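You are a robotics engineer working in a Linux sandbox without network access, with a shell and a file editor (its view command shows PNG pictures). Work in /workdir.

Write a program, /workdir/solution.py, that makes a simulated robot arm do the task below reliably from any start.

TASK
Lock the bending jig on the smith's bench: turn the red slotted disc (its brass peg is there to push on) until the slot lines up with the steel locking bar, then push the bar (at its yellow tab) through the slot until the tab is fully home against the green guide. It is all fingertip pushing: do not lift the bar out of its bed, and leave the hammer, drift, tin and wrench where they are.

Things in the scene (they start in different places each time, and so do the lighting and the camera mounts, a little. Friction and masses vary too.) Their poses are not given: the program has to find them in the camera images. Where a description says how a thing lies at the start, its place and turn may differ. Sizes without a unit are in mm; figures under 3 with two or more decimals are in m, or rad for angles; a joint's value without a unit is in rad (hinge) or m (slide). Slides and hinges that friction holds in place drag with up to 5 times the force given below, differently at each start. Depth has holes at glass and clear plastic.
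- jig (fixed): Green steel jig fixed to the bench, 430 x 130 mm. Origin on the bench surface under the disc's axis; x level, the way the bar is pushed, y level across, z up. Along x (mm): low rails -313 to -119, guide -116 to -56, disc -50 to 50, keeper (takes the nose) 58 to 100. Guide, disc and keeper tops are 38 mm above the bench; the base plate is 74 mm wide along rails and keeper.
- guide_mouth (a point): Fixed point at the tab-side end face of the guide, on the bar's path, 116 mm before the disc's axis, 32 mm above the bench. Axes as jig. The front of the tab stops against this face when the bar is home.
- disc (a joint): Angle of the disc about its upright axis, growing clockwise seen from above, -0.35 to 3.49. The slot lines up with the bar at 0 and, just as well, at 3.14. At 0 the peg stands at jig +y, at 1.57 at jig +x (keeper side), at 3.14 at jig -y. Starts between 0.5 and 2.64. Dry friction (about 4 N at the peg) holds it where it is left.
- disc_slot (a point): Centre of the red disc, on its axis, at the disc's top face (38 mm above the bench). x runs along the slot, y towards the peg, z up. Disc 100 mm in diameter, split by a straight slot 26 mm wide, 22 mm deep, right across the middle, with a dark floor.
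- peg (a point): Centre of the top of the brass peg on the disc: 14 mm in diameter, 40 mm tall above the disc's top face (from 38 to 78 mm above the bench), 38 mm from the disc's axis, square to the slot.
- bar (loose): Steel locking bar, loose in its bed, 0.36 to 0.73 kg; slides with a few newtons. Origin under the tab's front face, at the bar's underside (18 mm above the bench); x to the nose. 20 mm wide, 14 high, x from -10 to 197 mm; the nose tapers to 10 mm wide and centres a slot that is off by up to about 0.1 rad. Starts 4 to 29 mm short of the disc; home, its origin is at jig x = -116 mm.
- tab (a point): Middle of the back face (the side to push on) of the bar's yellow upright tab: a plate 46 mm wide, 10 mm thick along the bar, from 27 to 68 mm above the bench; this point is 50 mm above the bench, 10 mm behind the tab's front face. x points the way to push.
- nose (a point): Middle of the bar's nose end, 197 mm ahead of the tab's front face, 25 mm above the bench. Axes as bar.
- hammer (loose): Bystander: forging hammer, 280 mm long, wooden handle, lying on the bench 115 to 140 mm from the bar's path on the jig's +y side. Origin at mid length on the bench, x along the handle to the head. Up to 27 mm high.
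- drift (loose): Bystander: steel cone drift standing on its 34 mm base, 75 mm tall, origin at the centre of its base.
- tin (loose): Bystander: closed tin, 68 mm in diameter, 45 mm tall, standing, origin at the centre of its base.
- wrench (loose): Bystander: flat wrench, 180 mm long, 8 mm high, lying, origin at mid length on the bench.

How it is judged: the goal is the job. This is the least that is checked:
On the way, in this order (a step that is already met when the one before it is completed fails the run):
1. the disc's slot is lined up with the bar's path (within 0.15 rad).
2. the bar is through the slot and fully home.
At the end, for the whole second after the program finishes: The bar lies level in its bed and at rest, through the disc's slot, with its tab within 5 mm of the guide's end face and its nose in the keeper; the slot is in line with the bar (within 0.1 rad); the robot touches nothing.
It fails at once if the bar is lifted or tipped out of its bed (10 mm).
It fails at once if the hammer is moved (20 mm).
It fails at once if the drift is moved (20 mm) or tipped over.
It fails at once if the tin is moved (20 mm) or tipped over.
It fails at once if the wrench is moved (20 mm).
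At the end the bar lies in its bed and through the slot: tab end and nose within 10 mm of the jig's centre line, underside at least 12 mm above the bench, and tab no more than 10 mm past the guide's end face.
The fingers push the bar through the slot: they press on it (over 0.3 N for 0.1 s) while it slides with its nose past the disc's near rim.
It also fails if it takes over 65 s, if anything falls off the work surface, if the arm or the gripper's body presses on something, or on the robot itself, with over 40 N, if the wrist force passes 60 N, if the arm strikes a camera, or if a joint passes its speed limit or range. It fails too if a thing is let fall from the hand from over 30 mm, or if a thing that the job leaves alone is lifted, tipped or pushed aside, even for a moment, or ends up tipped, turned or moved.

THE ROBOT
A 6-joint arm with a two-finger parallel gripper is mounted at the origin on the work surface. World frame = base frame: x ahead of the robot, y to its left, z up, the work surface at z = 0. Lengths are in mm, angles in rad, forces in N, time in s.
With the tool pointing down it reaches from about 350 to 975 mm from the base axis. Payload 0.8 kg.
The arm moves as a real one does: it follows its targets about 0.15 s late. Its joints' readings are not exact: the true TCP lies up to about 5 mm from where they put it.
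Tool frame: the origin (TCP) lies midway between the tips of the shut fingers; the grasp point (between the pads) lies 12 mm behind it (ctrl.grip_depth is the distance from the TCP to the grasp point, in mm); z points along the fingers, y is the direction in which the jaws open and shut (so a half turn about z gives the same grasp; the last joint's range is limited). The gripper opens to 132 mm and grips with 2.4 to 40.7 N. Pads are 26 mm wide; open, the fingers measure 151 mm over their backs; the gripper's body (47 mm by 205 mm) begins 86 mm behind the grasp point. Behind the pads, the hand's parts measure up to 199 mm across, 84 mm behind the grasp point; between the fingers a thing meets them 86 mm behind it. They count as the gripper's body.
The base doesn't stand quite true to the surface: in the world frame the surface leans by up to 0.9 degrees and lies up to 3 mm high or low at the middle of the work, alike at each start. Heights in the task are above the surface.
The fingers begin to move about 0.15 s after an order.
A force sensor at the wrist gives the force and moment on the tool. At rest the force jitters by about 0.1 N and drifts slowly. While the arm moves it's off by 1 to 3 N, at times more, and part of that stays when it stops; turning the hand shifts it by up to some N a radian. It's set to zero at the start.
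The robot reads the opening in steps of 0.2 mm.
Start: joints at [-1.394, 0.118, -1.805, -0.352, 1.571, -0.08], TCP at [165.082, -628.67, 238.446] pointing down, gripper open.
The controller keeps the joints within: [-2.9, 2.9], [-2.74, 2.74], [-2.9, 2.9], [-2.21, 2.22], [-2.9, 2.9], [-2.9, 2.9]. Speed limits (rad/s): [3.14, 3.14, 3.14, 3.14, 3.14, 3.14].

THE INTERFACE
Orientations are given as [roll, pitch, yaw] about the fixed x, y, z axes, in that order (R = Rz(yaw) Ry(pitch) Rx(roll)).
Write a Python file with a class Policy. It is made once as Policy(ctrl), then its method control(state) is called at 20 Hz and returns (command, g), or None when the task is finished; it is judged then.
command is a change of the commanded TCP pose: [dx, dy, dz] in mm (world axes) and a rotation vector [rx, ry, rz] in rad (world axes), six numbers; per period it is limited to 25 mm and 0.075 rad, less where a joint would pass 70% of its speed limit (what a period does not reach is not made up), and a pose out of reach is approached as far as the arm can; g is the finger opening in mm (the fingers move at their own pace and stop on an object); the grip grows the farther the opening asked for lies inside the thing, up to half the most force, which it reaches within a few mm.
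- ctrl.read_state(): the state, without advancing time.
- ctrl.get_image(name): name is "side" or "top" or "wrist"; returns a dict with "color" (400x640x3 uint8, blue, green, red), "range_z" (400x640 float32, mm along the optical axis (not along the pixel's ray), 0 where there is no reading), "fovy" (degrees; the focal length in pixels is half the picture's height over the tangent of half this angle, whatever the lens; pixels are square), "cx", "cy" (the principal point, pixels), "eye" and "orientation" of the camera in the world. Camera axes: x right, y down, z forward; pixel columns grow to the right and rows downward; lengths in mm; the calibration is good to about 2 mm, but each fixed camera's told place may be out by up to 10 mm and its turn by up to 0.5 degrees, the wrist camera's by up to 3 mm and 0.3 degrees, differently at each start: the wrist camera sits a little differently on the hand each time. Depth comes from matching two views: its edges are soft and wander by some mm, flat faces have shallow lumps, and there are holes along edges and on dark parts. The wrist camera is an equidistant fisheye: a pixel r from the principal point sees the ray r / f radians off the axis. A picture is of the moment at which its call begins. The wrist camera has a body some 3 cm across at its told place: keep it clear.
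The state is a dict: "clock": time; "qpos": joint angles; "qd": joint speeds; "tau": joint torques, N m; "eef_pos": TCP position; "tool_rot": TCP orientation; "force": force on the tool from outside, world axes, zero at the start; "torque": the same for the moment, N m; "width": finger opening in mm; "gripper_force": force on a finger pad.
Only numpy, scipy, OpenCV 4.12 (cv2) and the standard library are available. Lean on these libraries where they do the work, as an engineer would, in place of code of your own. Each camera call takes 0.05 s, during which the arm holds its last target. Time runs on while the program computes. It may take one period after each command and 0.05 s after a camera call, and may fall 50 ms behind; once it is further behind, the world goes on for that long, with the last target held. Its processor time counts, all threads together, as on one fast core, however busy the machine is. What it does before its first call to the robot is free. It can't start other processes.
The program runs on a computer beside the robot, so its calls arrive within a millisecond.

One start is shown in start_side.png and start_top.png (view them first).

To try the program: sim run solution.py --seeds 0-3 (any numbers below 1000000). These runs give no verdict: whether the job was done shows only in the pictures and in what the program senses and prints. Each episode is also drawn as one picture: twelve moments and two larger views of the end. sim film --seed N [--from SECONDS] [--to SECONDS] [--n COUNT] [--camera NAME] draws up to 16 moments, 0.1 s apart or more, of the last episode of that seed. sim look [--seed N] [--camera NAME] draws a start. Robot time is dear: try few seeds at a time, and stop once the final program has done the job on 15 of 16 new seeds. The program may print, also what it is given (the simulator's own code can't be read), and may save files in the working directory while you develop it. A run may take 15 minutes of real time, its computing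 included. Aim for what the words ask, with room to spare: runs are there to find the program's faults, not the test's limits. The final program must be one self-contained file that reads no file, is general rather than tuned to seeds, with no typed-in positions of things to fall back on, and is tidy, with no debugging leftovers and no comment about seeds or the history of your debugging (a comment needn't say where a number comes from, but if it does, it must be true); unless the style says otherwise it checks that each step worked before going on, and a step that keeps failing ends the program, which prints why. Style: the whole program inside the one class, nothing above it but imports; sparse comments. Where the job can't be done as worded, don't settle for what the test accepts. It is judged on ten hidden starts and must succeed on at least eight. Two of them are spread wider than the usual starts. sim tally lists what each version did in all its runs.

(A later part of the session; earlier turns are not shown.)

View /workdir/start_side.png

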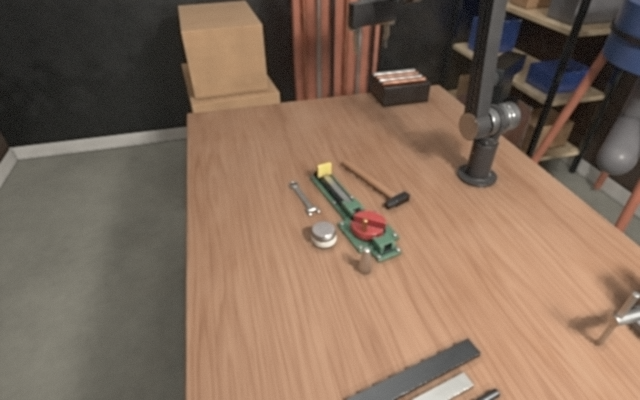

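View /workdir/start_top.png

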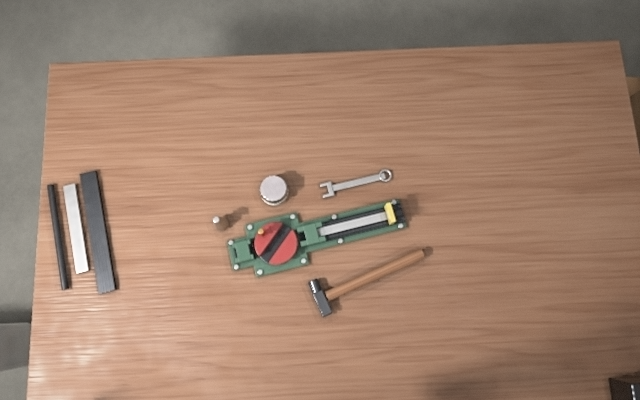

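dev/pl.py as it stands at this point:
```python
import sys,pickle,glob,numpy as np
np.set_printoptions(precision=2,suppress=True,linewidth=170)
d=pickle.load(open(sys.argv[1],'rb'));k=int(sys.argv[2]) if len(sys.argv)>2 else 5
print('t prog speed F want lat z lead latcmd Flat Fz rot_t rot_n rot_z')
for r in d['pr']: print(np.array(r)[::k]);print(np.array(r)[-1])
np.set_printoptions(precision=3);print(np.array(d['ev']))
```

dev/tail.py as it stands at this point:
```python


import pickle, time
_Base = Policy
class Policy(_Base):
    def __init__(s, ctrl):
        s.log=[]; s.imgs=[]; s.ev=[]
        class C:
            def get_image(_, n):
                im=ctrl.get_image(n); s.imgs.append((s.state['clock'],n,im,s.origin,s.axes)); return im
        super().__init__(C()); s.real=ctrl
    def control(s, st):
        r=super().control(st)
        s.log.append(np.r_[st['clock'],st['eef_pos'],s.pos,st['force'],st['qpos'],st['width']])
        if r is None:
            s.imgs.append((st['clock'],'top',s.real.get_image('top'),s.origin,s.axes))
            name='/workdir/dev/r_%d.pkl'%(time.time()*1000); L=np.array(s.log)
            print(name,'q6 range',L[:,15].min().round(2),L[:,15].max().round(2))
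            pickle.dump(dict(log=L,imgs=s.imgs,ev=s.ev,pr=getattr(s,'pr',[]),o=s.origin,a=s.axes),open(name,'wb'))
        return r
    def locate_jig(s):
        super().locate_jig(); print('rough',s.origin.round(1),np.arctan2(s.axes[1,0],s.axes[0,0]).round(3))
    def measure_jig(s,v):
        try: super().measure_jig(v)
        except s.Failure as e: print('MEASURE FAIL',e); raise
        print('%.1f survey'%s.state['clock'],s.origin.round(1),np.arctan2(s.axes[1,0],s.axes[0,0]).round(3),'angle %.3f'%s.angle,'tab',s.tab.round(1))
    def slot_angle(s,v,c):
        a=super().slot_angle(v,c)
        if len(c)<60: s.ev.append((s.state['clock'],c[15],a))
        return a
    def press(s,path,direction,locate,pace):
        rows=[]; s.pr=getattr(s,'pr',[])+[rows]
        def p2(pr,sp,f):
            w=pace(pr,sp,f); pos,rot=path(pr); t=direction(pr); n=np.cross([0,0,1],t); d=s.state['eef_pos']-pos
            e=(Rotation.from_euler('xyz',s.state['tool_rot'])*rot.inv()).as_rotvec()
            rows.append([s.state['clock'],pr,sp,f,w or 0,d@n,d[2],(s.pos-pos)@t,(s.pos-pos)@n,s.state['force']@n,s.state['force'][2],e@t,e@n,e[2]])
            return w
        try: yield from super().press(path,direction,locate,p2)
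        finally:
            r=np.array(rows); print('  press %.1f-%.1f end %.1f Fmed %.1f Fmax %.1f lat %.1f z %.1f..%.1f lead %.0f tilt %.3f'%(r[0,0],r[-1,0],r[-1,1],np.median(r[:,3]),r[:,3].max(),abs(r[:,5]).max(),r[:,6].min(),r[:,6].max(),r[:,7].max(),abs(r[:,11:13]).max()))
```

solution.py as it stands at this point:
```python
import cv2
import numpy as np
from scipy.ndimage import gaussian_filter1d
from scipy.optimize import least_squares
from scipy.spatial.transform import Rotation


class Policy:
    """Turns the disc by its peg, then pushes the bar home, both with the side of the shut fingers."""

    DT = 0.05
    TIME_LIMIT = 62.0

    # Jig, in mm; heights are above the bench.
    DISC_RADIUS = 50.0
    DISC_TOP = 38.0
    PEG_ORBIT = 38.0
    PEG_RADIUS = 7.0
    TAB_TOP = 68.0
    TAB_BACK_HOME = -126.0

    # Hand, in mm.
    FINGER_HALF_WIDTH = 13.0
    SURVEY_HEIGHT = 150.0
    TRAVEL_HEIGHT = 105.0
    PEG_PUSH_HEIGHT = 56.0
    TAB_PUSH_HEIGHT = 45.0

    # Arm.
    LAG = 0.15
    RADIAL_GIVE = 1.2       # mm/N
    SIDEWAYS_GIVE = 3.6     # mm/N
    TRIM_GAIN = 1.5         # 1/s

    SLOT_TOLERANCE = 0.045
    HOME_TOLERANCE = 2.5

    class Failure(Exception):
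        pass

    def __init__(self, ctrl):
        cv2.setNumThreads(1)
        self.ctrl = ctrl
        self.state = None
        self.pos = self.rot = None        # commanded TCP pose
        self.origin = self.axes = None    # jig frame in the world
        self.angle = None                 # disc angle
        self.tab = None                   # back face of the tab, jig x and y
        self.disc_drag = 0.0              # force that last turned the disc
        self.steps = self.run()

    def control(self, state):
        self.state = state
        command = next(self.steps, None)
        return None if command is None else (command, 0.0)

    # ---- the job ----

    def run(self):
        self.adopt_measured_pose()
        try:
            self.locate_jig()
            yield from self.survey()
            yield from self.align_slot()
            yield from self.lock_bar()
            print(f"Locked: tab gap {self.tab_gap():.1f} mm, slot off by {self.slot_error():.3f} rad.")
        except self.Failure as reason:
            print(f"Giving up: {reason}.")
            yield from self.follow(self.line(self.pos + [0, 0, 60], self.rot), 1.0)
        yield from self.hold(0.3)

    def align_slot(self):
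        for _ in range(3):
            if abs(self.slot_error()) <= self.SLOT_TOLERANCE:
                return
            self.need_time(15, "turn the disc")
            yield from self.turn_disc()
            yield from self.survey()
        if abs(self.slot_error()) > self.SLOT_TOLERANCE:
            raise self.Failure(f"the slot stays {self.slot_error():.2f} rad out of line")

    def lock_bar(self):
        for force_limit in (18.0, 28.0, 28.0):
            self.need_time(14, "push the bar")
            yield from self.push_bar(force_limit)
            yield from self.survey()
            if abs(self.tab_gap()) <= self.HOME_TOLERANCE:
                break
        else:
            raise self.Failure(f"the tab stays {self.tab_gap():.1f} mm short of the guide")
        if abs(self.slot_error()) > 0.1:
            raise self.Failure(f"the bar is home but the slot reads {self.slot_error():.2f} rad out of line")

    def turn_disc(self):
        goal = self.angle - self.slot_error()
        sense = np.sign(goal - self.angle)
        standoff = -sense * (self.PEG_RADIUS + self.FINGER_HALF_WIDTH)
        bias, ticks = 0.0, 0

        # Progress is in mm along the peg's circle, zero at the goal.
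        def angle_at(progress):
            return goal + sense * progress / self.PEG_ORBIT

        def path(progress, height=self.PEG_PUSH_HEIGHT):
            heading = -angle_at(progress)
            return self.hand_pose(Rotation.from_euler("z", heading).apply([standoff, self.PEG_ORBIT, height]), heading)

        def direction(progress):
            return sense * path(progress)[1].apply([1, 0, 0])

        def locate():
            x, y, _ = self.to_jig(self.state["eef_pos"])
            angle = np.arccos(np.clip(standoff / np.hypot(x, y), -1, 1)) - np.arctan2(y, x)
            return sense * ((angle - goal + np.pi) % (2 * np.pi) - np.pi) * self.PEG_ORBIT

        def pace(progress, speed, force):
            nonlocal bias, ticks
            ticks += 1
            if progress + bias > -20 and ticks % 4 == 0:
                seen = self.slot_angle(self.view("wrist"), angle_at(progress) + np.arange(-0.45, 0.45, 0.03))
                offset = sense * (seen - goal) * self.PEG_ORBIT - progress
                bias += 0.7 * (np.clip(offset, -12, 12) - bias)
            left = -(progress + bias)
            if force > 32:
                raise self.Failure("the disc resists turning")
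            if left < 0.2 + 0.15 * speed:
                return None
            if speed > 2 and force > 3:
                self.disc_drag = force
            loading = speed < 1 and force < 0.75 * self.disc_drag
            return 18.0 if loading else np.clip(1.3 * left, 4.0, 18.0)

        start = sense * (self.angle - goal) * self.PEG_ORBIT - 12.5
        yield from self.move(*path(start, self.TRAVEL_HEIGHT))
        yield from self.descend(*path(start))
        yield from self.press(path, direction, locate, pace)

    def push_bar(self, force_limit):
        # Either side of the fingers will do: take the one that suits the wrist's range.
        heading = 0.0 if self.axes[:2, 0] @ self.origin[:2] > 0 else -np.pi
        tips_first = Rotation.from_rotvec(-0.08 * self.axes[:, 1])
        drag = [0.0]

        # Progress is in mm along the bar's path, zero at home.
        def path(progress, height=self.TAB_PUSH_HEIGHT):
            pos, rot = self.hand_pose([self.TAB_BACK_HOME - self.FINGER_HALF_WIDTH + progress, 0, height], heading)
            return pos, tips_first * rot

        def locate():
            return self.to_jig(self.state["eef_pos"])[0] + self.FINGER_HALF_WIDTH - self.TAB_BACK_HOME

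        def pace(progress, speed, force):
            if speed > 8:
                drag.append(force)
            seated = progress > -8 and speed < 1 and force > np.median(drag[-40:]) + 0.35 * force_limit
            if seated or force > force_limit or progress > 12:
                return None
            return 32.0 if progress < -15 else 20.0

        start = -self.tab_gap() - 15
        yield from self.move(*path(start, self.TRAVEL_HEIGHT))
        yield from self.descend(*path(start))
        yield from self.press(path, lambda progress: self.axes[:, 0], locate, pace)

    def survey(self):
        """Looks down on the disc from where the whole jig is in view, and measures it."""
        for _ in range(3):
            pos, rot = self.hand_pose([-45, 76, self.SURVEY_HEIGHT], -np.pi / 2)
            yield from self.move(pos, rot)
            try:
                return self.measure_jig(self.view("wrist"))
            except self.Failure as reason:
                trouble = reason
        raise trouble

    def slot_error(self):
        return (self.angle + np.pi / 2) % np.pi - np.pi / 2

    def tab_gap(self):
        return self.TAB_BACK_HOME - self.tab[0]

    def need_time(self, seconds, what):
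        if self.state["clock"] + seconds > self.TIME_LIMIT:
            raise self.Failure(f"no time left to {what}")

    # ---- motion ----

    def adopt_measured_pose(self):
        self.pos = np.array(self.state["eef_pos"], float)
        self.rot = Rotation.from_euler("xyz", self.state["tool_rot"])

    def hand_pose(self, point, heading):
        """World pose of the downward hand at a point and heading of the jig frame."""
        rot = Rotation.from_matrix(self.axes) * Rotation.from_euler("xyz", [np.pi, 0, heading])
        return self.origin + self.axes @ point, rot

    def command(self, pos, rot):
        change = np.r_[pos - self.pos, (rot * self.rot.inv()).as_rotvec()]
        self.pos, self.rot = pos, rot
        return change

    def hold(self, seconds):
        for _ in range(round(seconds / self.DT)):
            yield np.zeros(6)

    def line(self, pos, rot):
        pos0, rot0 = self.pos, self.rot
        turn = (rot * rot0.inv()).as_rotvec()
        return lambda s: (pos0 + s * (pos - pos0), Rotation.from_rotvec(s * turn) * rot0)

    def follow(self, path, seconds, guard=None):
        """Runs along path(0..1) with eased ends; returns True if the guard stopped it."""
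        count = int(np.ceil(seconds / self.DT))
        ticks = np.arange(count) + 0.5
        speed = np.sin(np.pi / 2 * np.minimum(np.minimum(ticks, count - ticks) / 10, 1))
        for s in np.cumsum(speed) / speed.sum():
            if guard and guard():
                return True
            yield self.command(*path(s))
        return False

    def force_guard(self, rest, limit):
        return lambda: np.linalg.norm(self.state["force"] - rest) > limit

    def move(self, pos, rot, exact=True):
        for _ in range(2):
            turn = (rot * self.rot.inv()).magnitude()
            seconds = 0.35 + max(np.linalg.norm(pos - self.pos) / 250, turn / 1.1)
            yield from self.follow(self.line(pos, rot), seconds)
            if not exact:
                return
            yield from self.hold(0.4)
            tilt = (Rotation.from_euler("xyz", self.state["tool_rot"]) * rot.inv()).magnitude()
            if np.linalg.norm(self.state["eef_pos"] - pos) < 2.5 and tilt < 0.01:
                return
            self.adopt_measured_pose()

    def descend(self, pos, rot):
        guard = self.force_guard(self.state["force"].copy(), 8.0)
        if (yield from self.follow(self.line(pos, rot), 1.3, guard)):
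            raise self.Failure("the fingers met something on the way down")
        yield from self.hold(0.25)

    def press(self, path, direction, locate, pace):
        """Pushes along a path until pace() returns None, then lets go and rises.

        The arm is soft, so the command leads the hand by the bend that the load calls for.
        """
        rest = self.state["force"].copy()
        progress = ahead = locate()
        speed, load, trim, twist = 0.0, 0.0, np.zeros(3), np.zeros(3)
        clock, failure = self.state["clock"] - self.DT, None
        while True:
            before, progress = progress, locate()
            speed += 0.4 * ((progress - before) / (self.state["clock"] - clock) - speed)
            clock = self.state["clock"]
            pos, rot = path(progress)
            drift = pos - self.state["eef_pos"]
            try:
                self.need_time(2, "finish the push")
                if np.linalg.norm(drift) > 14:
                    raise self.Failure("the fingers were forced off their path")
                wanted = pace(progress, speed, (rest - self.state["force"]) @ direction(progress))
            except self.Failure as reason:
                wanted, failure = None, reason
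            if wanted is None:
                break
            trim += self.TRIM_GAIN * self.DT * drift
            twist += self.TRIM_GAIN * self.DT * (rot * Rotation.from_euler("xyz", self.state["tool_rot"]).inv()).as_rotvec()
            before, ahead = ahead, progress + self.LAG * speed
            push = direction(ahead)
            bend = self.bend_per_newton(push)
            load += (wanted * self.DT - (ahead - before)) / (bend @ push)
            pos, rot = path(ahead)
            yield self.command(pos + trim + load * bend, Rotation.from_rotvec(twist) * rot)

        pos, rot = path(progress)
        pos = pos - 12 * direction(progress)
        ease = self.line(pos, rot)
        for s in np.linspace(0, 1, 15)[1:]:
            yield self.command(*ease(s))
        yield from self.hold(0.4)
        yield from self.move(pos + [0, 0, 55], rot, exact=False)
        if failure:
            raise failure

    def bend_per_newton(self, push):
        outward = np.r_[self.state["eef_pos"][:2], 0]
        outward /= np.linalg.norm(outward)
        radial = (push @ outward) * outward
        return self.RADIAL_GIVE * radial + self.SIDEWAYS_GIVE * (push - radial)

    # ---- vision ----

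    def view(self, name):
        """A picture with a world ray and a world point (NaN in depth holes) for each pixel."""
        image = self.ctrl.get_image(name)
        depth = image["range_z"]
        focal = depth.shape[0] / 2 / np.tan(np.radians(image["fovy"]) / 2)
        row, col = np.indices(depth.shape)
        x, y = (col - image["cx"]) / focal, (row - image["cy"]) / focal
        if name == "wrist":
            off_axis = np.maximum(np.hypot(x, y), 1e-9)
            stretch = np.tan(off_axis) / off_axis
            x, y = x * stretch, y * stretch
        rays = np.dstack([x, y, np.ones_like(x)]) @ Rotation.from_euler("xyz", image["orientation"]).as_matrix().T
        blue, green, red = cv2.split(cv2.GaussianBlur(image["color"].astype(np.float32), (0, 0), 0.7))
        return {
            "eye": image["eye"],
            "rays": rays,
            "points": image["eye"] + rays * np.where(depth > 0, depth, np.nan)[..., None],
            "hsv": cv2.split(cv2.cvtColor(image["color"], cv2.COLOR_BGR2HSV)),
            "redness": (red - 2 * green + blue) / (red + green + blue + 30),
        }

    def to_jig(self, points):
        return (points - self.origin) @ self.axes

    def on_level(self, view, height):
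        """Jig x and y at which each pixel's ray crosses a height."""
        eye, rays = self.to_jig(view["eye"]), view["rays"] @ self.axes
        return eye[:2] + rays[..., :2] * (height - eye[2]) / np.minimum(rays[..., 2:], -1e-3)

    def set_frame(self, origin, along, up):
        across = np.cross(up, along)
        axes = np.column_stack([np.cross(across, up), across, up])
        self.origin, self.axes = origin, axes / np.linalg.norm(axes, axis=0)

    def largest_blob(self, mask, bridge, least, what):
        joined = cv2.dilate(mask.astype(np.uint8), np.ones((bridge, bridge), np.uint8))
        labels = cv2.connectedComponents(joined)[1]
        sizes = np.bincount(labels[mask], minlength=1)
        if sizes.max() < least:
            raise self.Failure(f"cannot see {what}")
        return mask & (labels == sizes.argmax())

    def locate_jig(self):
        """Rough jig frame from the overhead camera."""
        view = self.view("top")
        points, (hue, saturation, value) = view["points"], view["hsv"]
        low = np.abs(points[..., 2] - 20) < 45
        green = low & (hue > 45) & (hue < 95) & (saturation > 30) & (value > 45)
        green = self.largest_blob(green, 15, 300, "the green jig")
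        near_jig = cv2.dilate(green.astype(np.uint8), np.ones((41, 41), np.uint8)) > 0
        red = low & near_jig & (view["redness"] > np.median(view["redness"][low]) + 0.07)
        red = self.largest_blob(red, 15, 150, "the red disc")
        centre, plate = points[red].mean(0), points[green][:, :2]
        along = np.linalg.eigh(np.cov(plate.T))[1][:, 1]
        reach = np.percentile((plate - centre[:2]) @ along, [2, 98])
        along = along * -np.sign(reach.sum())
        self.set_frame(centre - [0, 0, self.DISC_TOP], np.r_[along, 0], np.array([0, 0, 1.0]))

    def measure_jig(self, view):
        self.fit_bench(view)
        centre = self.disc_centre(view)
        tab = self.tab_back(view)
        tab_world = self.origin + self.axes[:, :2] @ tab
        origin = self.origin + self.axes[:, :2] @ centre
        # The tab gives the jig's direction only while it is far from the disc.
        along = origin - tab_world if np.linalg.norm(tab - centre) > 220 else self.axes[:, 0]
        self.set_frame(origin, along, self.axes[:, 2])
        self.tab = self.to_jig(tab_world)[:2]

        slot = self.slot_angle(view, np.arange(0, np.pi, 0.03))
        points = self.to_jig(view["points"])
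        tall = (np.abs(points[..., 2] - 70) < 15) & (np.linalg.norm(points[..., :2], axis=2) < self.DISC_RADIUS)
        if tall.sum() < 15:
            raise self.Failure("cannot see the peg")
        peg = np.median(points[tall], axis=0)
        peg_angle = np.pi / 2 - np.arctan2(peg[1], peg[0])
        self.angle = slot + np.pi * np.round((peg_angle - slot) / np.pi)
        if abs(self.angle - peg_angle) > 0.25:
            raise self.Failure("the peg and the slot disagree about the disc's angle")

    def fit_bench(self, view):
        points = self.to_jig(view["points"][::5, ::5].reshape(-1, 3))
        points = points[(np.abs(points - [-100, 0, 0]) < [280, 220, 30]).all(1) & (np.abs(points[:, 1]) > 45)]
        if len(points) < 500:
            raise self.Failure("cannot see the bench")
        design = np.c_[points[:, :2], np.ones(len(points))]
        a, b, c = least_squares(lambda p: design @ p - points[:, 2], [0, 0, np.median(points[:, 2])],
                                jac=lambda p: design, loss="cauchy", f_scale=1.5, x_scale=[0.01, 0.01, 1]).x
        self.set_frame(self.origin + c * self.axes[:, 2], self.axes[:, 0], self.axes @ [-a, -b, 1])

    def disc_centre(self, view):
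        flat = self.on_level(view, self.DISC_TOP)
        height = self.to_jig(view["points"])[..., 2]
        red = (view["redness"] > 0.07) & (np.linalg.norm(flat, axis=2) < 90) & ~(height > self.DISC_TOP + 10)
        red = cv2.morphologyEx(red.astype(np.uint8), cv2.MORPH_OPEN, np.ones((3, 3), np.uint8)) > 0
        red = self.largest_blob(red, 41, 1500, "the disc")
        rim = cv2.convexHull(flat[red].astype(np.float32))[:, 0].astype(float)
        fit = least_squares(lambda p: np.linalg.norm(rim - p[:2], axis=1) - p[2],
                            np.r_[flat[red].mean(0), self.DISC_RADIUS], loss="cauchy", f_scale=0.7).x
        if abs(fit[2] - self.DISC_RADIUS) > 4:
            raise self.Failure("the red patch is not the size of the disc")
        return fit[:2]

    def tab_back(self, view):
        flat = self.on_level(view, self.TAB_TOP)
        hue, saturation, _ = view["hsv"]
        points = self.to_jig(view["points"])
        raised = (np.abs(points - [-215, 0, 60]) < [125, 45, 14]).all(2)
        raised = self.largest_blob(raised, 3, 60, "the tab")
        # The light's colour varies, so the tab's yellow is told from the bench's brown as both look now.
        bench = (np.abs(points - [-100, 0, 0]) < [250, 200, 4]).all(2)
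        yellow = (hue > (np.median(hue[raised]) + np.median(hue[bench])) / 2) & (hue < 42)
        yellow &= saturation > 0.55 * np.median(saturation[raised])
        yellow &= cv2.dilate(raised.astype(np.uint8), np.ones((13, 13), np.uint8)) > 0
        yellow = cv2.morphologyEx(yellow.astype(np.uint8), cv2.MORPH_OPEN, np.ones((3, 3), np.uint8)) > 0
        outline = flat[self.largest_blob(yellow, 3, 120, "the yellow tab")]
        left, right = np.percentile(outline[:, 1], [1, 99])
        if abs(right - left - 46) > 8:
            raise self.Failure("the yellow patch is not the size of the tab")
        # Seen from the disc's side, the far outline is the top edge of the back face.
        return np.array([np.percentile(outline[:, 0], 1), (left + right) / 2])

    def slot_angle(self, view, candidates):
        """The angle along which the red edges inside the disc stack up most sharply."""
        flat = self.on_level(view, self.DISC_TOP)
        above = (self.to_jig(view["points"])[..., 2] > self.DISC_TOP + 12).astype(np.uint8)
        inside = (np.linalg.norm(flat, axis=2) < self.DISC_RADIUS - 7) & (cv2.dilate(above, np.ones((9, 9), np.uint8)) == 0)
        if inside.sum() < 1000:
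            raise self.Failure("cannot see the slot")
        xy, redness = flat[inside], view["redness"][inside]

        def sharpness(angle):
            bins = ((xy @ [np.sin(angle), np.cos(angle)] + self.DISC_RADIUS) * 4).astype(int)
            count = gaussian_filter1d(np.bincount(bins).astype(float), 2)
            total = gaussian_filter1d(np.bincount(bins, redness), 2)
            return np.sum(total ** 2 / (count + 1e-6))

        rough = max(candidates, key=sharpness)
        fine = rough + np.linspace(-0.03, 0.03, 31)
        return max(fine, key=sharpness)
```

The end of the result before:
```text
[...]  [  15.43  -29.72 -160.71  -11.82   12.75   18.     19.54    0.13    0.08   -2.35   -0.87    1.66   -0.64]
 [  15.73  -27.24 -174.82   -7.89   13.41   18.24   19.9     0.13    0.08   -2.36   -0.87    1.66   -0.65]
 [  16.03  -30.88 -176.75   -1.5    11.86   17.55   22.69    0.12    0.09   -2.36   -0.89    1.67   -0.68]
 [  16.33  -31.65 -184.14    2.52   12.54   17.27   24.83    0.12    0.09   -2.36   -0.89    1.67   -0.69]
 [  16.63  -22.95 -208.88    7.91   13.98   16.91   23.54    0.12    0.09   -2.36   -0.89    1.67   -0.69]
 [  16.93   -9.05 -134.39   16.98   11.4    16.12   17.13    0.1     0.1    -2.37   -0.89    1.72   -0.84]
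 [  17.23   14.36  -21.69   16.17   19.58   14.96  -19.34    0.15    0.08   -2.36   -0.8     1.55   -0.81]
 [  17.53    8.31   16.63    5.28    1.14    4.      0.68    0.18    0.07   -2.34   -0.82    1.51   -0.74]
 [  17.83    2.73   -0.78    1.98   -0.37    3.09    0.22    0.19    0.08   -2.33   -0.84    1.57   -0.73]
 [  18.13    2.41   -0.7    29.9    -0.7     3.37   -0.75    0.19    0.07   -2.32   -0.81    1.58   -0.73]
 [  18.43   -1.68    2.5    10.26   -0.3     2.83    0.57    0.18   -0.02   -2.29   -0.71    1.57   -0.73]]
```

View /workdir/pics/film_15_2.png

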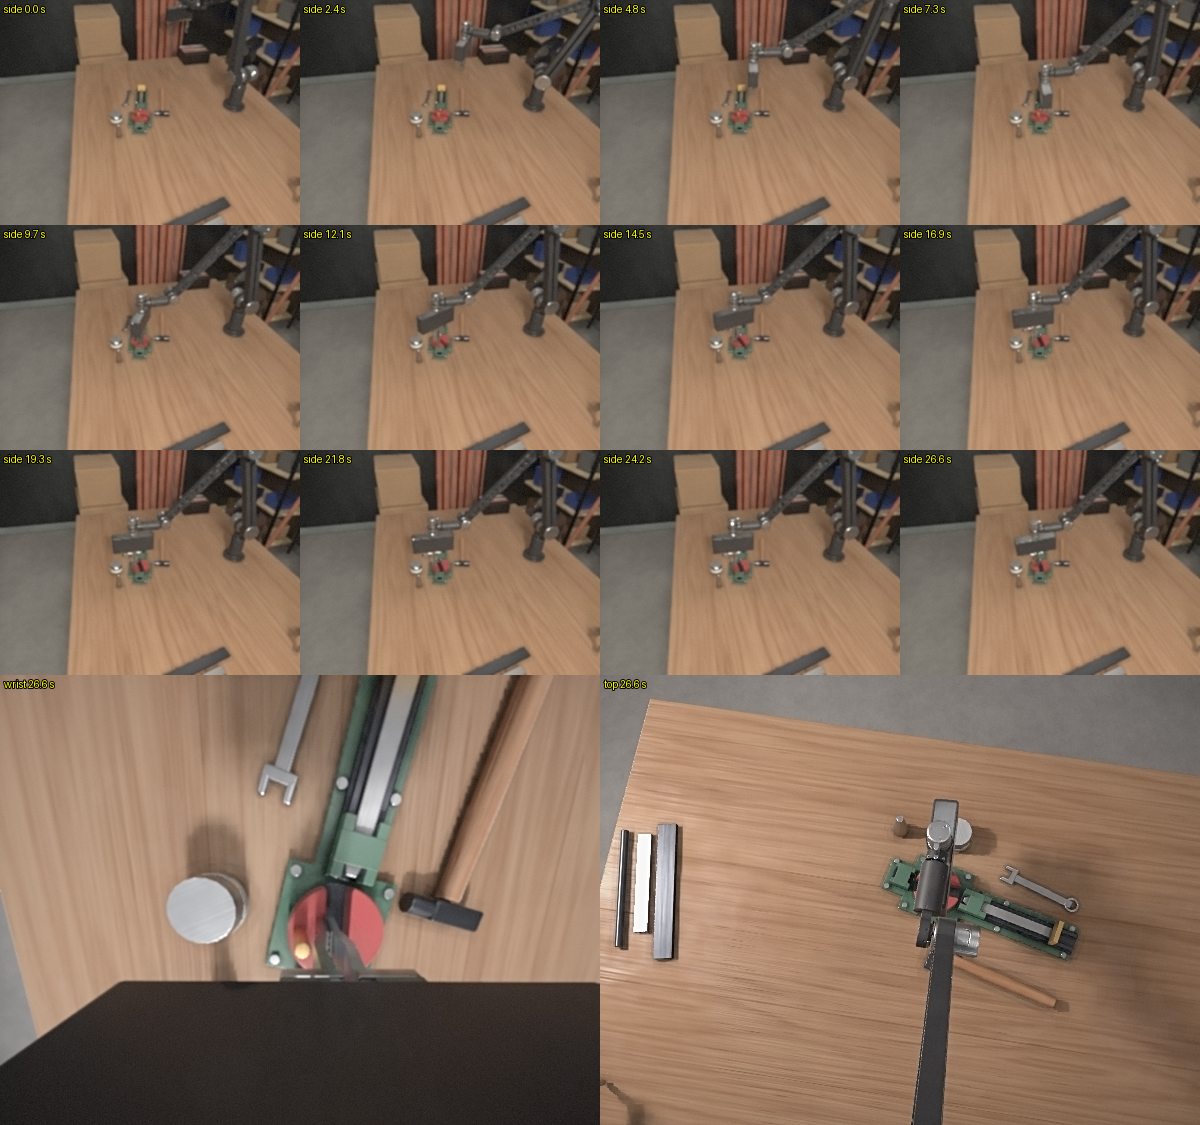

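```bash
cd /workdir; cat > dev/kin.py <<'E'
import pickle,glob,numpy as np
from scipy.spatial.transform import Rotation as R
from scipy.optimize import least_squares
np.set_printoptions(precision=3,suppress=True,linewidth=190)
def fk(q,p,s=(1,-1,-1,1,1)):
    E=lambda a,v:R.from_euler(a,v).as_matrix()
    T=E('z',q[0]);x=T@[p[0],p[7],p[1]]
    T=T@E('y',s[0]*q[1]);x=x+T@[p[8],0,p[2]]
    T=T@E('y',s[1]*q[2]);x=x+T@[p[9],0,p[3]]
    T=T@E('y',s[2]*q[3]);x=x+T@[p[10],0,p[4]]
    T=T@E('z',s[3]*(q[4]-np.pi/2));x=x+T@[p[5],p[6],0]
    return x,T
if __name__=='__main__':
    l=pickle.load(open('dev/r_1799213331237.pkl','rb'))['log'][::3]
    import itertools
    res=[]
    for s in itertools.product((1,-1),repeat=4):
        f=least_squares(lambda p:np.concatenate([fk(r[10:16],p,s)[0]-r[1:4] for r in l[::2]]),[0,150,400,400,100,250,0,0,0,0,0])
        res.append((f.cost,s,f.x))
    for r in sorted(res,key=lambda r:r[0])[:3]:print(r)
E
python3 dev/kin.py
sed -i "s/st\['qpos'\],st\['width'\]\])/st['qpos'],st['width'],st['tau'],st['tool_rot'],s.rot.as_euler('xyz'),st['torque']])/" dev/tail.py
sed 's/if np.linalg.norm(drift) > 14:/if np.linalg.norm(self.pos-self.state["eef_pos"]) > 130:/; s/np.linspace(0, 1, 15)/np.linspace(0, 1, 40)/' solution.py | cat - dev/tail.py > dev/dbg.py; sim run dev/dbg.py --seeds 2
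```

```text
(np.float64(2.875343514865817e-18), (1, -1, 1, 1), array([ -0.  , 207.25, 425.46, 464.17, 162.11, 231.34,   0.  ,  51.81,   0.  ,  -0.  ,  -0.  ]))
(np.float64(0.8691460596995664), (1, -1, 1, -1), array([  22.956,  207.238,  425.291,  464.391,  137.917, -230.223,  -25.456,   77.27 ,    0.955,   -0.202,  461.542]))
(np.float64(240.26235403094307), (1, -1, -1, -1), array([  89.547,    0.766,  411.987,  595.595,  -37.724, -231.046,  -23.87 ,   75.661,    1.03 ,  -63.836,  298.101]))
seed 2: ran (22.75 s, 0.05 s of it while the program computed)
  peaks (forces smoothed over 0.04 s; joint_speed as a share of its limit): {'wrist_N': 21.1, 'joint_speed': 0.45}
  printed:
    rough [590.4  14.7  -4.4] 1.333
    4.5 survey [580.2  17.1  -3.5] 1.34 angle 1.778 tab [-267.2   -0. ]
      press 8.1-17.1 end -11.1 Fmed 13.6 Fmax 14.4 lat 7.3 z -4.0..0.5 lead 125 tilt 0.049
    Giving up: the fingers were forced off their path.
    /workdir/dev/r_1799213440434.pkl q6 range -0.14 1.48
seed 2 drawn, picture: /workdir/pics/film_16_2.png
1 run
```

```bash
cd /workdir; cat > dev/kin2.py <<'E'
import pickle,sys,numpy as np
from scipy.spatial.transform import Rotation as R
from scipy.optimize import least_squares
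np.set_printoptions(precision=2,suppress=True,linewidth=200)
E=lambda a,v:R.from_euler(a,v).as_matrix()
def fk(q):
    T=E('z',q[0]);x=T@[0,51.81,207.25]
    T=T@E('y',q[1]);x=x+T@[0,0,425.46]
    T=T@E('y',-q[2]);x=x+T@[0,0,464.17]
    T=T@E('y',q[3]);x=x+T@[0,0,162.11]
    T=T@E('z',q[4]-np.pi/2);x=x+T@[231.34,0,0]
    return x,T@E('y',np.pi/2)@E('z',q[5])@E('z',np.pi)
def ik(p,M,q0): return least_squares(lambda q:np.r_[fk(q)[0]-p,300*R.from_matrix(fk(q)[1]@M.T).as_rotvec()],q0).x
if __name__=='__main__':
    d=pickle.load(open(sys.argv[1],'rb'));l=d['log']
    print(fk(l[50,10:16])[1],E('xyz',l[50,23:26]))
    for r in l[(l[:,0]>float(sys.argv[2]))&(l[:,0]<float(sys.argv[3]))][::6]:
        q=r[10:16];qc=ik(r[4:7],E('xyz',r[26:29]),q)
        print('%.1f'%r[0],'dq',qc-q,'tau',r[17:23],'F',E('z',-q[0])@r[7:10],'q5 %.2f'%q[4])
E
python3 dev/kin2.py dev/r_1799213440434.pkl 6.5 20; python3 dev/pl.py dev/r_1799213440434.pkl 5
```

```text
[[ 0.88 -0.47  0.02]
 [-0.47 -0.88 -0.01]
 [ 0.02  0.   -1.  ]] [[ 0.88 -0.47  0.02]
 [-0.47 -0.88 -0.01]
 [ 0.02  0.   -1.  ]]
6.5 dq [-0.  0. -0. -0.  0. -0.] tau [ 1.52 -7.04 11.39 -2.43 -0.09 -0.08] F [ 0.09  0.49 -0.1 ] q5 1.58
6.8 dq [-0.    0.01 -0.01 -0.02  0.    0.  ] tau [ 0.72 -6.5   7.34 -2.63 -0.1  -0.08] F [0.16 0.44 0.31] q5 1.58
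7.2 dq [-0.    0.02 -0.01 -0.03  0.    0.  ] tau [-1.04 -6.92  6.06 -2.67 -0.08 -0.03] F [0.54 0.6  0.4 ] q5 1.57
7.5 dq [-0.    0.02 -0.   -0.02  0.    0.  ] tau [-1.46 -7.04  5.68 -2.62 -0.1   0.04] F [0.05 0.26 0.12] q5 1.57
7.8 dq [ 0.    0.01 -0.   -0.01  0.    0.  ] tau [-1.44 -7.45  5.56 -2.67 -0.1   0.06] F [-0.13  0.57 -0.51] q5 1.57
8.1 dq [-0.    0.    0.    0.    0.   -0.01] tau [-1.42 -7.32  5.42 -2.64 -0.11  0.07] F [-0.06  0.54  0.12] q5 1.57
8.3 dq [-0.    0.    0.01  0.    0.   -0.02] tau [-1.52 -7.33 11.5  -1.91 -0.06 -0.08] F [-0.03  0.83  0.13] q5 1.57
8.7 dq [0.01 0.01 0.02 0.01 0.   0.35] tau [ 1.7  -7.21 12.08 -1.2   0.11  0.08] F [0.12 0.2  0.01] q5 1.57
8.9 dq [0.   0.   0.01 0.   0.   0.11] tau [ 1.39 -7.97 12.05 -1.21  0.08  0.09] F [-0.59  0.39 -0.33] q5 1.58
9.2 dq [-0.02  0.    0.01 -0.    0.01  0.05] tau [-1.57 -6.3  13.62 -1.69  0.11 -0.14] F [-6.28  0.21  4.62] q5 1.57
9.6 dq [-0.02  0.01  0.01 -0.01 -0.    0.09] tau [-2.97 -3.8  14.71 -2.15  0.02 -0.18] F [-13.7    1.33  10.92] q5 1.58
9.8 dq [-0.02  0.01  0.01 -0.01 -0.02  0.17] tau [-3.94 -4.02 14.64 -2.46 -0.5  -0.03] F [-13.97   2.93  11.51] q5 1.59
10.2 dq [-0.02  0.01  0.01 -0.01 -0.04  0.16] tau [-4.89 -4.36 14.69 -2.11 -0.86 -0.01] F [-13.81   4.13  10.86] q5 1.60
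10.4 dq [-0.02  0.01  0.01 -0.01 -0.05  0.13] tau [-5.97 -4.68 14.62 -2.08 -1.27 -0.01] F [-13.     5.68  10.3 ] q5 1.60
10.8 dq [-0.03  0.01  0.01 -0.01 -0.07  0.12] tau [-7.13 -5.01 14.47 -2.03 -1.65 -0.01] F [-11.74   7.55   9.37] q5 1.60
11.1 dq [-0.03  0.01  0.01 -0.01 -0.08  0.12] tau [-8.27 -5.42 14.28 -1.96 -2.09  0.  ] F [-10.82   9.11   8.95] q5 1.61
11.3 dq [-0.03  0.    0.01 -0.01 -0.1   0.12] tau [-9.42 -5.87 14.   -1.85 -2.5   0.03] F [-9.6  10.45  7.22] q5 1.61
11.7 dq [-0.03  0.    0.01 -0.   -0.12  0.12] tau [-10.18  -6.2   13.69  -1.73  -2.66   0.03] F [-8.1  11.55  6.48] q5 1.61
11.9 dq [-0.03  0.    0.01 -0.   -0.14  0.12] tau [-10.66  -6.4   13.4   -1.65  -2.67   0.06] F [-7.04 12.35  6.69] q5 1.61
12.2 dq [-0.03  0.    0.   -0.   -0.16  0.12] tau [-11.04  -6.48  13.07  -1.56  -2.65   0.06] F [-5.97 12.82  5.61] q5 1.62
12.6 dq [-0.03  0.    0.   -0.   -0.18  0.11] tau [-11.3   -6.51  12.68  -1.46  -2.66   0.05] F [-5.48 12.94  5.39] q5 1.62
12.8 dq [-0.03  0.    0.   -0.   -0.2   0.11] tau [-11.51  -6.46  12.24  -1.35  -2.66   0.06] F [-5.04 14.1   5.95] q5 1.62
13.2 dq [-0.04  0.    0.    0.   -0.23  0.11] tau [-11.66  -6.3   11.75  -1.2   -2.64   0.04] F [-4.09 13.8   6.  ] q5 1.62
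13.4 dq [-0.04  0.   -0.    0.   -0.25  0.11] tau [-11.74  -6.08  11.2   -1.08  -2.69   0.04] F [-4.17 13.87  6.26] q5 1.62
13.8 dq [-0.04  0.   -0.    0.   -0.27  0.11] tau [-11.86  -5.81  10.6   -0.91  -2.64   0.05] F [-3.38 14.02  6.61] q5 1.62
14.1 dq [-0.04  0.   -0.01  0.01 -0.3   0.11] tau [-11.83  -5.47   9.88  -0.72  -2.64   0.06] F [-2.57 14.04  7.47] q5 1.63
14.4 dq [-0.04  0.01 -0.01  0.01 -0.32  0.11] tau [-11.9   -5.     9.24  -0.58  -2.65   0.05] F [-2.6  13.98  8.1 ] q5 1.63
14.8 dq [-0.04  0.01 -0.01  0.01 -0.34  0.11] tau [-11.89  -4.52   8.4   -0.38  -2.66   0.05] F [-2.39 14.19  9.15] q5 1.63
15.2 dq [-0.04  0.01 -0.01  0.01 -0.37  0.11] tau [-11.91  -4.06   7.67  -0.2   -2.64   0.05] F [-2.02 14.42 10.37] q5 1.63
15.6 dq [-0.03  0.01 -0.01  0.01 -0.39  0.11] tau [-11.85  -3.42   6.76   0.01  -2.66   0.06] F [-1.64 14.31 11.54] q5 1.63
15.9 dq [-0.03  0.01 -0.02  0.01 -0.41  0.11] tau [-11.85  -2.83   5.92   0.22  -2.65   0.06] F [-1.17 14.53 12.58] q5 1.63
16.3 dq [-0.03  0.01 -0.02  0.02 -0.43  0.12] tau [-11.72  -2.47   5.01   0.28  -2.67   0.05] F [-1.48 14.05 13.63] q5 1.62
16.6 dq [-0.03  0.01 -0.02  0.03 -0.46  0.09] tau [-11.74  -2.2    4.35   0.54  -2.64   0.06] F [-0.89 13.95 13.84] q5 1.62
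17.1 dq [-0.03  0.01 -0.02  0.03 -0.48  0.11] tau [-11.62  -3.17   3.94   0.63  -2.66   0.07] F [ 0.98 14.08 12.13] q5 1.62
17.4 dq [-0.02  0.   -0.02  0.03 -0.43  0.1 ] tau [-7.44 -7.32  4.03  0.88 -2.65 -0.06] F [ 0.77 14.25 13.41] q5 1.62
17.6 dq [-0.01 -0.01 -0.02  0.03 -0.35  0.1 ] tau [ -4.73 -14.76   4.69   0.85  -2.66   0.01] F [ 6.26 12.13  6.53] q5 1.61
17.9 dq [-0.01 -0.01 -0.01  0.03 -0.26  0.1 ] tau [ -3.81 -18.67   5.95   0.52  -2.66   0.04] F [10.43 10.22 -0.61] q5 1.59
18.2 dq [-0.01 -0.01 -0.01  0.02 -0.17  0.1 ] tau [ -3.56 -20.34   7.32   0.22  -2.64   0.07] F [10.   10.31 -1.76] q5 1.56
18.6 dq [-0.01 -0.01 -0.   -0.   -0.05  0.1 ] tau [ -3.72 -18.83   8.94  -1.25  -2.24  -0.02] F [ 0.94 10.33  0.1 ] q5 1.51
18.9 dq [-0.   -0.01  0.   -0.01  0.02  0.1 ] tau [ -0.26 -18.55  10.94  -2.21  -0.64  -0.  ] F [1.29 3.48 0.46] q5 1.51
19.1 dq [ 0.01 -0.    0.   -0.01  0.03  0.09] tau [  1.67 -20.04  12.65  -2.71   0.1   -0.09] F [ 0.06 -0.57 -0.01] q5 1.54
19.4 dq [ 0.   -0.    0.   -0.    0.    0.09] tau [  1.49 -20.47  12.36  -2.62   0.11  -0.06] F [-0.01 -0.11 -0.13] q5 1.57
19.8 dq [ 0.   -0.04  0.01  0.05  0.    0.09] tau [  1.57 -21.76  13.08  -1.3    0.09  -0.02] F [-0.44  0.02 -0.24] q5 1.57
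t prog speed F want lat z lead latcmd Flat Fz rot_t rot_n rot_z
[[  8.05 -64.53   0.     0.    18.    -0.71  -0.12   0.21   0.11   0.53   0.12  -0.     0.    -0.01]
 [  8.3  -64.89  -2.18   0.17  18.    -1.58  -2.13   4.84  -1.39   0.77   0.14  -0.     0.    -0.01]
 [  8.55 -60.68  27.4   -0.38  18.    -5.11  -2.12   5.76  -1.66   0.9   -0.19  -0.     0.     0.12]
 [  8.8  -51.15  34.45  -0.23  18.    -6.01  -0.25   1.49   7.1    0.27   0.66  -0.01  -0.     0.12]
 [  9.05 -48.62   9.83   0.97  18.     1.8   -0.06   2.84   3.73  -0.73   1.64  -0.     0.    -0.02]
 [  9.3  -48.64   0.44   5.47  18.     1.37  -0.44   7.19  -0.93  -3.65   5.26  -0.01  -0.     0.01]
 [  9.55 -48.6    0.67  12.17  18.     1.41  -0.33  11.6   -4.24  -5.83  10.92   0.01   0.01   0.03]
 [  9.8  -46.38   9.12  12.5   18.     1.4   -0.28  14.8   -5.83  -5.85  11.52   0.01   0.01   0.05]
 [ 10.05 -43.43  11.72  12.71  18.     1.93  -0.22  17.6   -7.24  -5.55  11.79   0.02   0.02   0.03]
 [ 10.3  -40.68  10.75  12.29  18.     2.35  -0.13  20.56  -8.92  -5.29  10.33   0.02   0.02   0.01]
 [ 10.55 -38.43   8.88  12.96  18.     2.59  -0.09  23.89 -10.85  -4.37   9.89   0.02   0.02   0.  ]
 [ 10.8  -36.41   8.17  13.08  18.     2.68  -0.03  27.44 -12.74  -3.99   9.63   0.02   0.02   0.  ]
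 [ 11.05 -34.55   7.37  13.45  18.     2.75  -0.    31.27 -14.42  -2.67   8.95   0.02   0.02   0.01]
 [ 11.3  -32.72   7.27  13.8   18.     2.83   0.07  35.15 -15.98  -1.73   7.85   0.02   0.03   0.01]
 [ 11.55 -31.04   6.59  13.69  18.     2.94   0.12  39.19 -17.39  -0.46   6.94   0.02   0.03   0.01]
 [ 11.8  -29.6    5.76  14.01  18.     3.07   0.16  43.3  -18.89  -0.25   6.53   0.02   0.03   0.  ]
 [ 12.05 -28.33   5.05  13.7   18.     3.2    0.25  47.54 -20.34   0.46   6.02   0.02   0.03   0.  ]
 [ 12.3  -27.09   4.89  13.8   18.     3.28   0.3   51.86 -21.66   0.78   5.82   0.02   0.04   0.  ]
 [ 12.55 -25.9    4.64  13.53  18.     3.37   0.34  56.21 -22.9    0.93   5.39   0.02   0.04   0.  ]
 [ 12.8  -24.76   4.49  14.21  18.     3.42   0.36  60.61 -24.05   1.47   5.73   0.02   0.04   0.  ]
 [ 13.05 -23.66   4.37  14.13  18.     3.51   0.41  65.03 -25.11   1.55   5.81   0.02   0.04   0.  ]
 [ 13.3  -22.61   4.18  14.37  18.     3.57   0.41  69.47 -26.07   1.33   6.18   0.02   0.04   0.  ]
 [ 13.55 -21.57   4.11  14.04  18.     3.62   0.43  73.94 -26.92   1.33   6.24   0.02   0.05   0.  ]
 [ 13.8  -20.57   4.02  13.75  18.     3.66   0.42  78.41 -27.69   1.37   6.86   0.02   0.05  -0.  ]
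 [ 14.1  -19.42   3.84  13.64  18.     3.7    0.41  82.85 -28.08   1.8    7.47   0.02   0.05   0.  ]
 [ 14.35 -18.65   3.31  13.86  18.     3.79   0.44  87.33 -28.94   1.32   8.09   0.02   0.05  -0.  ]
 [ 14.65 -17.63   2.97  13.98  18.     3.8    0.43  91.84 -29.3    1.51   8.96   0.02   0.05  -0.  ]
 [ 14.95 -16.74   2.99  13.73  18.     3.84   0.43  96.28 -29.71   1.03   9.7    0.02   0.05  -0.  ]
 [ 15.3  -15.71   2.95  13.89  18.     3.86   0.39 100.71 -29.72   1.13  10.8    0.02   0.05  -0.  ]
 [ 15.6  -14.91   2.6   13.68  18.     3.91   0.39 105.18 -30.13   0.83  11.75   0.02   0.05  -0.  ]
 [ 15.9  -14.05   2.86  14.01  18.     3.92   0.36 109.59 -30.24   1.36  12.58   0.02   0.05  -0.  ]
 [ 16.2  -13.01   3.82  13.52  18.     3.98   0.35 113.97 -29.94   0.35  13.34   0.02   0.05   0.  ]
 [ 16.55 -11.75   3.15  13.2   16.44   4.14   0.37 118.07 -29.02   0.81  13.26   0.02   0.05  -0.01]
 [ 16.85 -11.32   1.59  13.3   15.83   4.13   0.29 122.04 -29.72   0.19  15.54   0.02   0.05  -0.01]]
[ 17.1  -11.05   0.61  13.79  15.46   2.87  -1.79 125.1  -30.33   2.03  13.55   0.01   0.05   0.  ]
[[14.     2.621  2.579]
 [14.45   2.661  2.625]
 [14.7    2.681  2.647]
 [14.95   2.701  2.667]
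 [15.2    2.72   2.686]
 [15.45   2.738  2.706]
 [15.7    2.756  2.726]
 [15.95   2.775  2.747]
 [16.2    2.799  2.773]
 [16.45   2.826  2.804]
 [16.7    2.836  2.814]
 [16.95   2.849  2.827]]
```

```bash
cd /workdir; cat > dev/edit.py <<'E'
s=open('solution.py').read()
def between(a,b,new):
    global s
    i=s.index(a);j=s.index(b,i);s=s[:i]+new+s[j:]
def rep(a,b):
    global s
    assert s.count(a)==1,a
    s=s.replace(a,b)
between('    def turn_disc','    def survey','''    def turn_disc(self):
        goal = min((0.0, np.pi), key=self.turning_cost)
        sense = np.sign(goal - self.angle)
        bias, ticks = 0.0, 0

        # Progress is in mm along the peg's circle, zero at the goal.
        def angle_at(progress):
            return goal + sense * progress / self.PEG_ORBIT

        def path(progress):
            point, push = self.peg_contact(angle_at(progress), sense)
            return point, push, self.PEG_LEAN * abs(np.sin(self.bearing(point, push)))

        def locate(edge):
            x, y, _ = self.to_jig(edge)
            angle = np.arccos(np.clip(-sense * self.PEG_RADIUS / np.hypot(x, y), -1, 1)) - np.arctan2(y, x)
            return sense * self.wrap(angle - np.pi / 2) * self.PEG_ORBIT - sense * (goal - np.pi / 2) * self.PEG_ORBIT

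        def pace(progress, speed, force):
            nonlocal bias, ticks
            ticks += 1
            if progress + bias > -18 and progress > start - 4 and ticks % 4 == 0:
                seen = self.slot_angle(self.view("wrist"), angle_at(progress) + np.arange(-0.3, 0.3, 0.03))
                bias += 0.7 * (sense * (seen - goal) * self.PEG_ORBIT - progress - bias)
            left = -(progress + bias)
            if left < 0.1 + self.LAG * speed or force > 32:
                return None
            if speed > 2 and progress > start + 4:
                self.disc_drag = force
            loading = speed < 1 and force < 0.75 * self.disc_drag
            return 16.0 if loading else np.clip(1.3 * left, 4.0, 16.0)

        start = sense * (self.angle - goal) * self.PEG_ORBIT
        yield from self.press(path, start, locate, pace, down_share=0.6)

    def peg_contact(self, angle, sense):
        """Where and in which direction to push the peg, in the world."""
        disc = self.axes @ Rotation.from_euler("z", -angle).as_matrix()
        return self.origin + disc @ [-sense * self.PEG_RADIUS, self.PEG_ORBIT, self.PEG_PUSH_HEIGHT], sense * disc[:, 0]

    def turning_cost(self, goal):
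        """The turn's length, plus a penalty if it would take the last joint near its limit."""
        sense = np.sign(goal - self.angle)
        bearings = [self.bearing(*self.peg_contact(angle, sense)) for angle in np.linspace(self.angle, goal, 30)]
        return abs(goal - self.angle) + 20 * max(0, np.abs(bearings).max() - 2.55)

    def push_bar(self, force_limit):
        along = self.axes[:, 0]
        home = self.origin + self.axes @ [self.TAB_BACK_HOME, 0, self.TAB_PUSH_HEIGHT]
        start = -self.tab_gap()
        drag = [0.0]

        # Progress is in mm along the bar's path, zero at home.
        def path(progress):
            return home + progress * along, along, self.TAB_LEAN

        def pace(progress, speed, force):
            if speed > 8:
                drag.append(force)
            seated = progress > -8 and speed < 1 and force > np.median(drag[-40:]) + 0.35 * force_limit
            if seated or force > force_limit or progress > 12:
                return None
            return 30.0 if progress < -15 else 18.0

        side = 1 if abs(self.bearing(home + start * along, along)) < 2.0 else -1
        yield from self.press(path, start, lambda edge: (edge - home) @ along, pace, down_share=0.3, side=side)

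''')
rep('''            pos, rot = self.hand_pose([-45, 76, self.SURVEY_HEIGHT], -np.pi / 2)
            yield from self.move(pos, rot)
''','''            pos = self.origin + self.axes @ [-45, 76, self.SURVEY_HEIGHT]
            yield from self.move(pos, self.hand_rotation(-self.axes[:, 1]))
''')
between('    def hand_pose','    def hold','''    @staticmethod
    def wrap(angle):
        return (angle + np.pi) % (2 * np.pi) - np.pi

    def bearing(self, point, direction):
        """Angle of a direction from straight away from the base."""
        return self.wrap(np.arctan2(direction[1], direction[0]) - np.arctan2(point[1], point[0]))

    def hand_rotation(self, facing, lean=0.0):
        return Rotation.from_euler("xyz", [np.pi, -lean, np.arctan2(facing[1], facing[0])])

    def command(self, pos, rot):
        shift, turn = pos - self.pos, (rot * self.rot.inv()).as_rotvec()
        share = 1 / max(1, np.linalg.norm(shift) / 20, np.linalg.norm(turn) / 0.065)
        self.pos, self.rot = self.pos + share * shift, Rotation.from_rotvec(share * turn) * self.rot
        return share * np.r_[shift, turn]

''')
between('    def line','    def follow','''    def line(self, pos, rot):
        """A straight path on which the hand never faces the base, where the last joint's range ends."""
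        flip = Rotation.from_euler("x", np.pi)

        def unpack(p, r):
            roll, pitch, yaw = (r * flip).as_euler("xyz")
            azimuth = np.arctan2(p[1], p[0])
            return np.r_[p, roll, pitch, azimuth + self.wrap(yaw - azimuth)]

        begin = unpack(self.pos, self.rot)
        change = unpack(pos, rot) - begin

        def path(s):
            pose = begin + s * change
            return pose[:3], Rotation.from_euler("xyz", pose[3:]) * flip

        return path

''')
between('    def force_guard','    # ---- vision','''    def move(self, pos, rot, exact=True):
        for _ in range(2):
            path = self.line(pos, rot)
            turn = 2 * (path(0.5)[1] * self.rot.inv()).magnitude()
            yield from self.follow(path, 0.35 + max(np.linalg.norm(pos - self.pos) / 250, turn / 1.1))
            if not exact:
                return
            yield from self.hold(0.4)
            tilt = (self.measured_rotation() * rot.inv()).magnitude()
            if np.linalg.norm(self.state["eef_pos"] - pos) < 3 and tilt < 0.015:
                return
            self.adopt_measured_pose()

    def descend(self, pos, rot):
        rest = self.state["force"].copy()
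        if (yield from self.follow(self.line(pos, rot), 1.3, lambda: self.state["force"][2] - rest[2] > 8)):
            raise self.Failure("the fingers met something on the way down")
        yield from self.hold(0.25)

    def press(self, path, start, locate, pace, down_share, side=1):
        """Pushes with an edge of the fingertips until pace() returns None, then lets go and rises.

        path(progress) gives the contact point, the push direction and the hand's lean. The wrist is
        too weak for a hard sideways push, so the hand leans and bears down: the force then runs
        mostly along the fingers. The arm is soft, so the command is offset from the measured place.
        """
        edge_in_tool = np.array([side * self.FINGER_HALF_WIDTH, 0, 0])

        def frame(progress):
            point, push, lean = path(progress)
            axes = np.column_stack([push, np.cross(self.axes[:, 2], push), self.axes[:, 2]])
            return point, axes, self.hand_rotation(side * push, side * lean)

        def pose(progress, offset):
            point, axes, rot = frame(progress)
            return point + axes @ offset - rot.apply(edge_in_tool), rot

        clear = np.array([-self.STANDOFF, 0, 0])
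        above = clear + [0, 0, self.HOVER]
        yield from self.move(*pose(start, above))
        yield from self.descend(*pose(start, clear))

        rest = self.state["force"].copy()
        offset, guide, progress, speed, clock = clear.copy(), start, None, 0.0, None
        while self.state["clock"] < self.TIME_LIMIT - 2:
            edge = self.state["eef_pos"] + self.measured_rotation().apply(edge_in_tool)
            before, progress = progress, locate(edge)
            if before is not None:
                speed += 0.4 * ((progress - before) / (self.state["clock"] - clock) - speed)
            clock = self.state["clock"]
            point, axes, _ = frame(max(progress, start))
            drift, force = (point - edge) @ axes, (rest - self.state["force"]) @ axes
            if abs(drift[1]) > 8 or abs(drift[2]) > 12 or offset[0] > self.MAX_LEAD:
                print("Push cut short: the fingers are stuck or slipping.")
                break
            wanted = pace(progress, speed, force[0])
            if wanted is None:
                break
            step = np.clip(0.35 * (progress + 0.25 * speed - guide), 0, 1.3 * wanted * self.DT)
            guide += step
            offset[0] += wanted * self.DT - step
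            excess = force[1:] + [0, down_share * force[0]]
            in_contact = np.clip((force[0] - 2) / 3, 0, 1)
            offset[1:] += self.DT * (self.DRIFT_GAIN * drift[1:] - in_contact * self.FORCE_GAIN * excess)
            yield self.command(*pose(guide, offset))

        ease = self.line(*pose(guide, clear + [min(progress - guide, 0), 0, 0]))
        for s in np.linspace(0, 1, 15)[1:]:
            yield self.command(*ease(s))
        yield from self.hold(0.3)
        yield from self.move(self.pos + [0, 0, self.HOVER], self.rot, exact=False)

''')
rep('''        self.rot = Rotation.from_euler("xyz", self.state["tool_rot"])
''','''        self.rot = self.measured_rotation()

    def measured_rotation(self):
        return Rotation.from_euler("xyz", self.state["tool_rot"])
''')
between('    # Hand, in mm','    SLOT_TOL','''    # Hand, in mm and rad.
    FINGER_HALF_WIDTH = 13.0
    SURVEY_HEIGHT = 150.0
    PEG_PUSH_HEIGHT = 64.0
    TAB_PUSH_HEIGHT = 53.0
    PEG_LEAN = 0.8
    TAB_LEAN = 0.55
    STANDOFF = 13.0
    HOVER = 50.0

    # Pushing.
    LAG = 0.15           # s
    MAX_LEAD = 75.0      # mm
    DRIFT_GAIN = 1.5     # 1/s
    FORCE_GAIN = 1.2     # mm/s per N

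''')
rep("for force_limit in (18.0, 28.0, 28.0)","for force_limit in (16.0, 24.0, 24.0)")
open('solution.py','w').write(s)
t=open('dev/tail.py').read()
t=t[:t.index('    def slot_angle')]+'''    def slot_angle(s,v,c):
        a=super().slot_angle(v,c)
        if len(c)<60: s.ev.append((s.state['clock'],c[10],a))
        return a
    def press(s,path,start,locate,pace,down_share,side=1):
        rows=[]; s.pr=getattr(s,'pr',[])+[rows]; f0=[]
        def p2(pr,sp,f):
            if not f0: f0.append(s.state['force'].copy())
            st=s.state; w=pace(pr,sp,f); pt,t,lean=path(max(pr,start)); n=np.cross([0,0,1],t); E=[13*side,0,0]
            d=st['eef_pos']+s.measured_rotation().apply(E)-pt; c=s.pos+s.rot.apply(E)-pt
            e=(s.measured_rotation()*s.hand_rotation(side*t,side*lean).inv()).as_rotvec(); F=st['force']-f0[0]
            rows.append([st['clock'],pr,sp,f,w or 0,d@n,d[2],c@t,c@n,c[2],F@n,F[2],e@t,e@n,e[2],lean,st['tau'][3],st['tau'][4]])
            return w
        try: yield from super().press(path,start,locate,p2,down_share,side)
        finally:
          if rows:
            r=np.array(rows); print('  press %.1f-%.1f %.0f>%.1f Fmed %.1f Fmax %.1f lat %.1f z %.1f..%.1f lead %.0f tilt %.3f tau5 %.2f'%(r[0,0],r[-1,0],start,r[-1,1],np.median(r[:,3]),r[:,3].max(),abs(r[:,5]).max(),r[:,6].min(),r[:,6].max(),r[:,7].max(),abs(r[:,12:14]).max(),abs(r[:,17]).max()))
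'''
open('dev/tail.py','w').write(t)
E
python3 dev/edit.py; sed -i "s/^print('t prog.*/print('t prog speed F want lat z lead latcmd zcmd Flat Fz rot_t rot_n rot_z lean tau4 tau5')/" dev/pl.py; cat solution.py dev/tail.py > dev/dbg.py; sim run dev/dbg.py --seeds 1-2
```

```text
seed 1: stopped at 12.36 s: joint 6 passed its speed limit (12.36 s, 0.06 s of it while the program computed)
  peaks (forces smoothed over 0.04 s; joint_speed as a share of its limit): {'wrist_N': 27.01, 'joint_speed': 1.4}
  printed:
    rough [499.  102.2 -11. ] 1.816
    4.5 survey [498.4  97.1  -2.2] 1.825 angle 1.178 tab [-274.5   -0. ]
    Push cut short: the fingers are stuck or slipping.
      press 7.4-11.9 -75>-28.6 Fmed 15.3 Fmax 28.9 lat 6.7 z -3.6..1.0 lead 18 tilt 0.158 tau5 1.19
seed 2: ran (35.65 s)
  peaks (forces smoothed over 0.04 s; joint_speed as a share of its limit): {'wrist_N': 18.88, 'joint_speed': 0.49}
  printed:
    rough [590.4  14.7  -4.4] 1.333
    4.5 survey [580.2  16.9  -3.5] 1.339 angle 1.778 tab [-267.   -0.]
      press 8.1-14.6 -52>1.5 Fmed 13.8 Fmax 16.4 lat 4.1 z -4.1..0.5 lead 35 tilt 0.081 tau5 2.41
    18.4 survey [579.9  16.9  -3.6] 1.339 angle 3.122 tab [-267.4   -0. ]
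      press 23.1-29.3 -141>2.9 Fmed 2.4 Fmax 8.2 lat 1.4 z -3.3..1.1 lead 11 tilt 0.021 tau5 1.21
    34.0 survey [580.1  17.   -3.6] 1.339 angle 3.140 tab [-127.5    0.3]
    Locked: tab gap 1.5 mm, slot off by -0.002 rad.
    /workdir/dev/r_1799213686565.pkl q6 range -2.17 2.1
seed 1 drawn, picture: /workdir/pics/film_18_1.png
seed 2 drawn, picture: /workdir/pics/film_18_2.png
2 run
```

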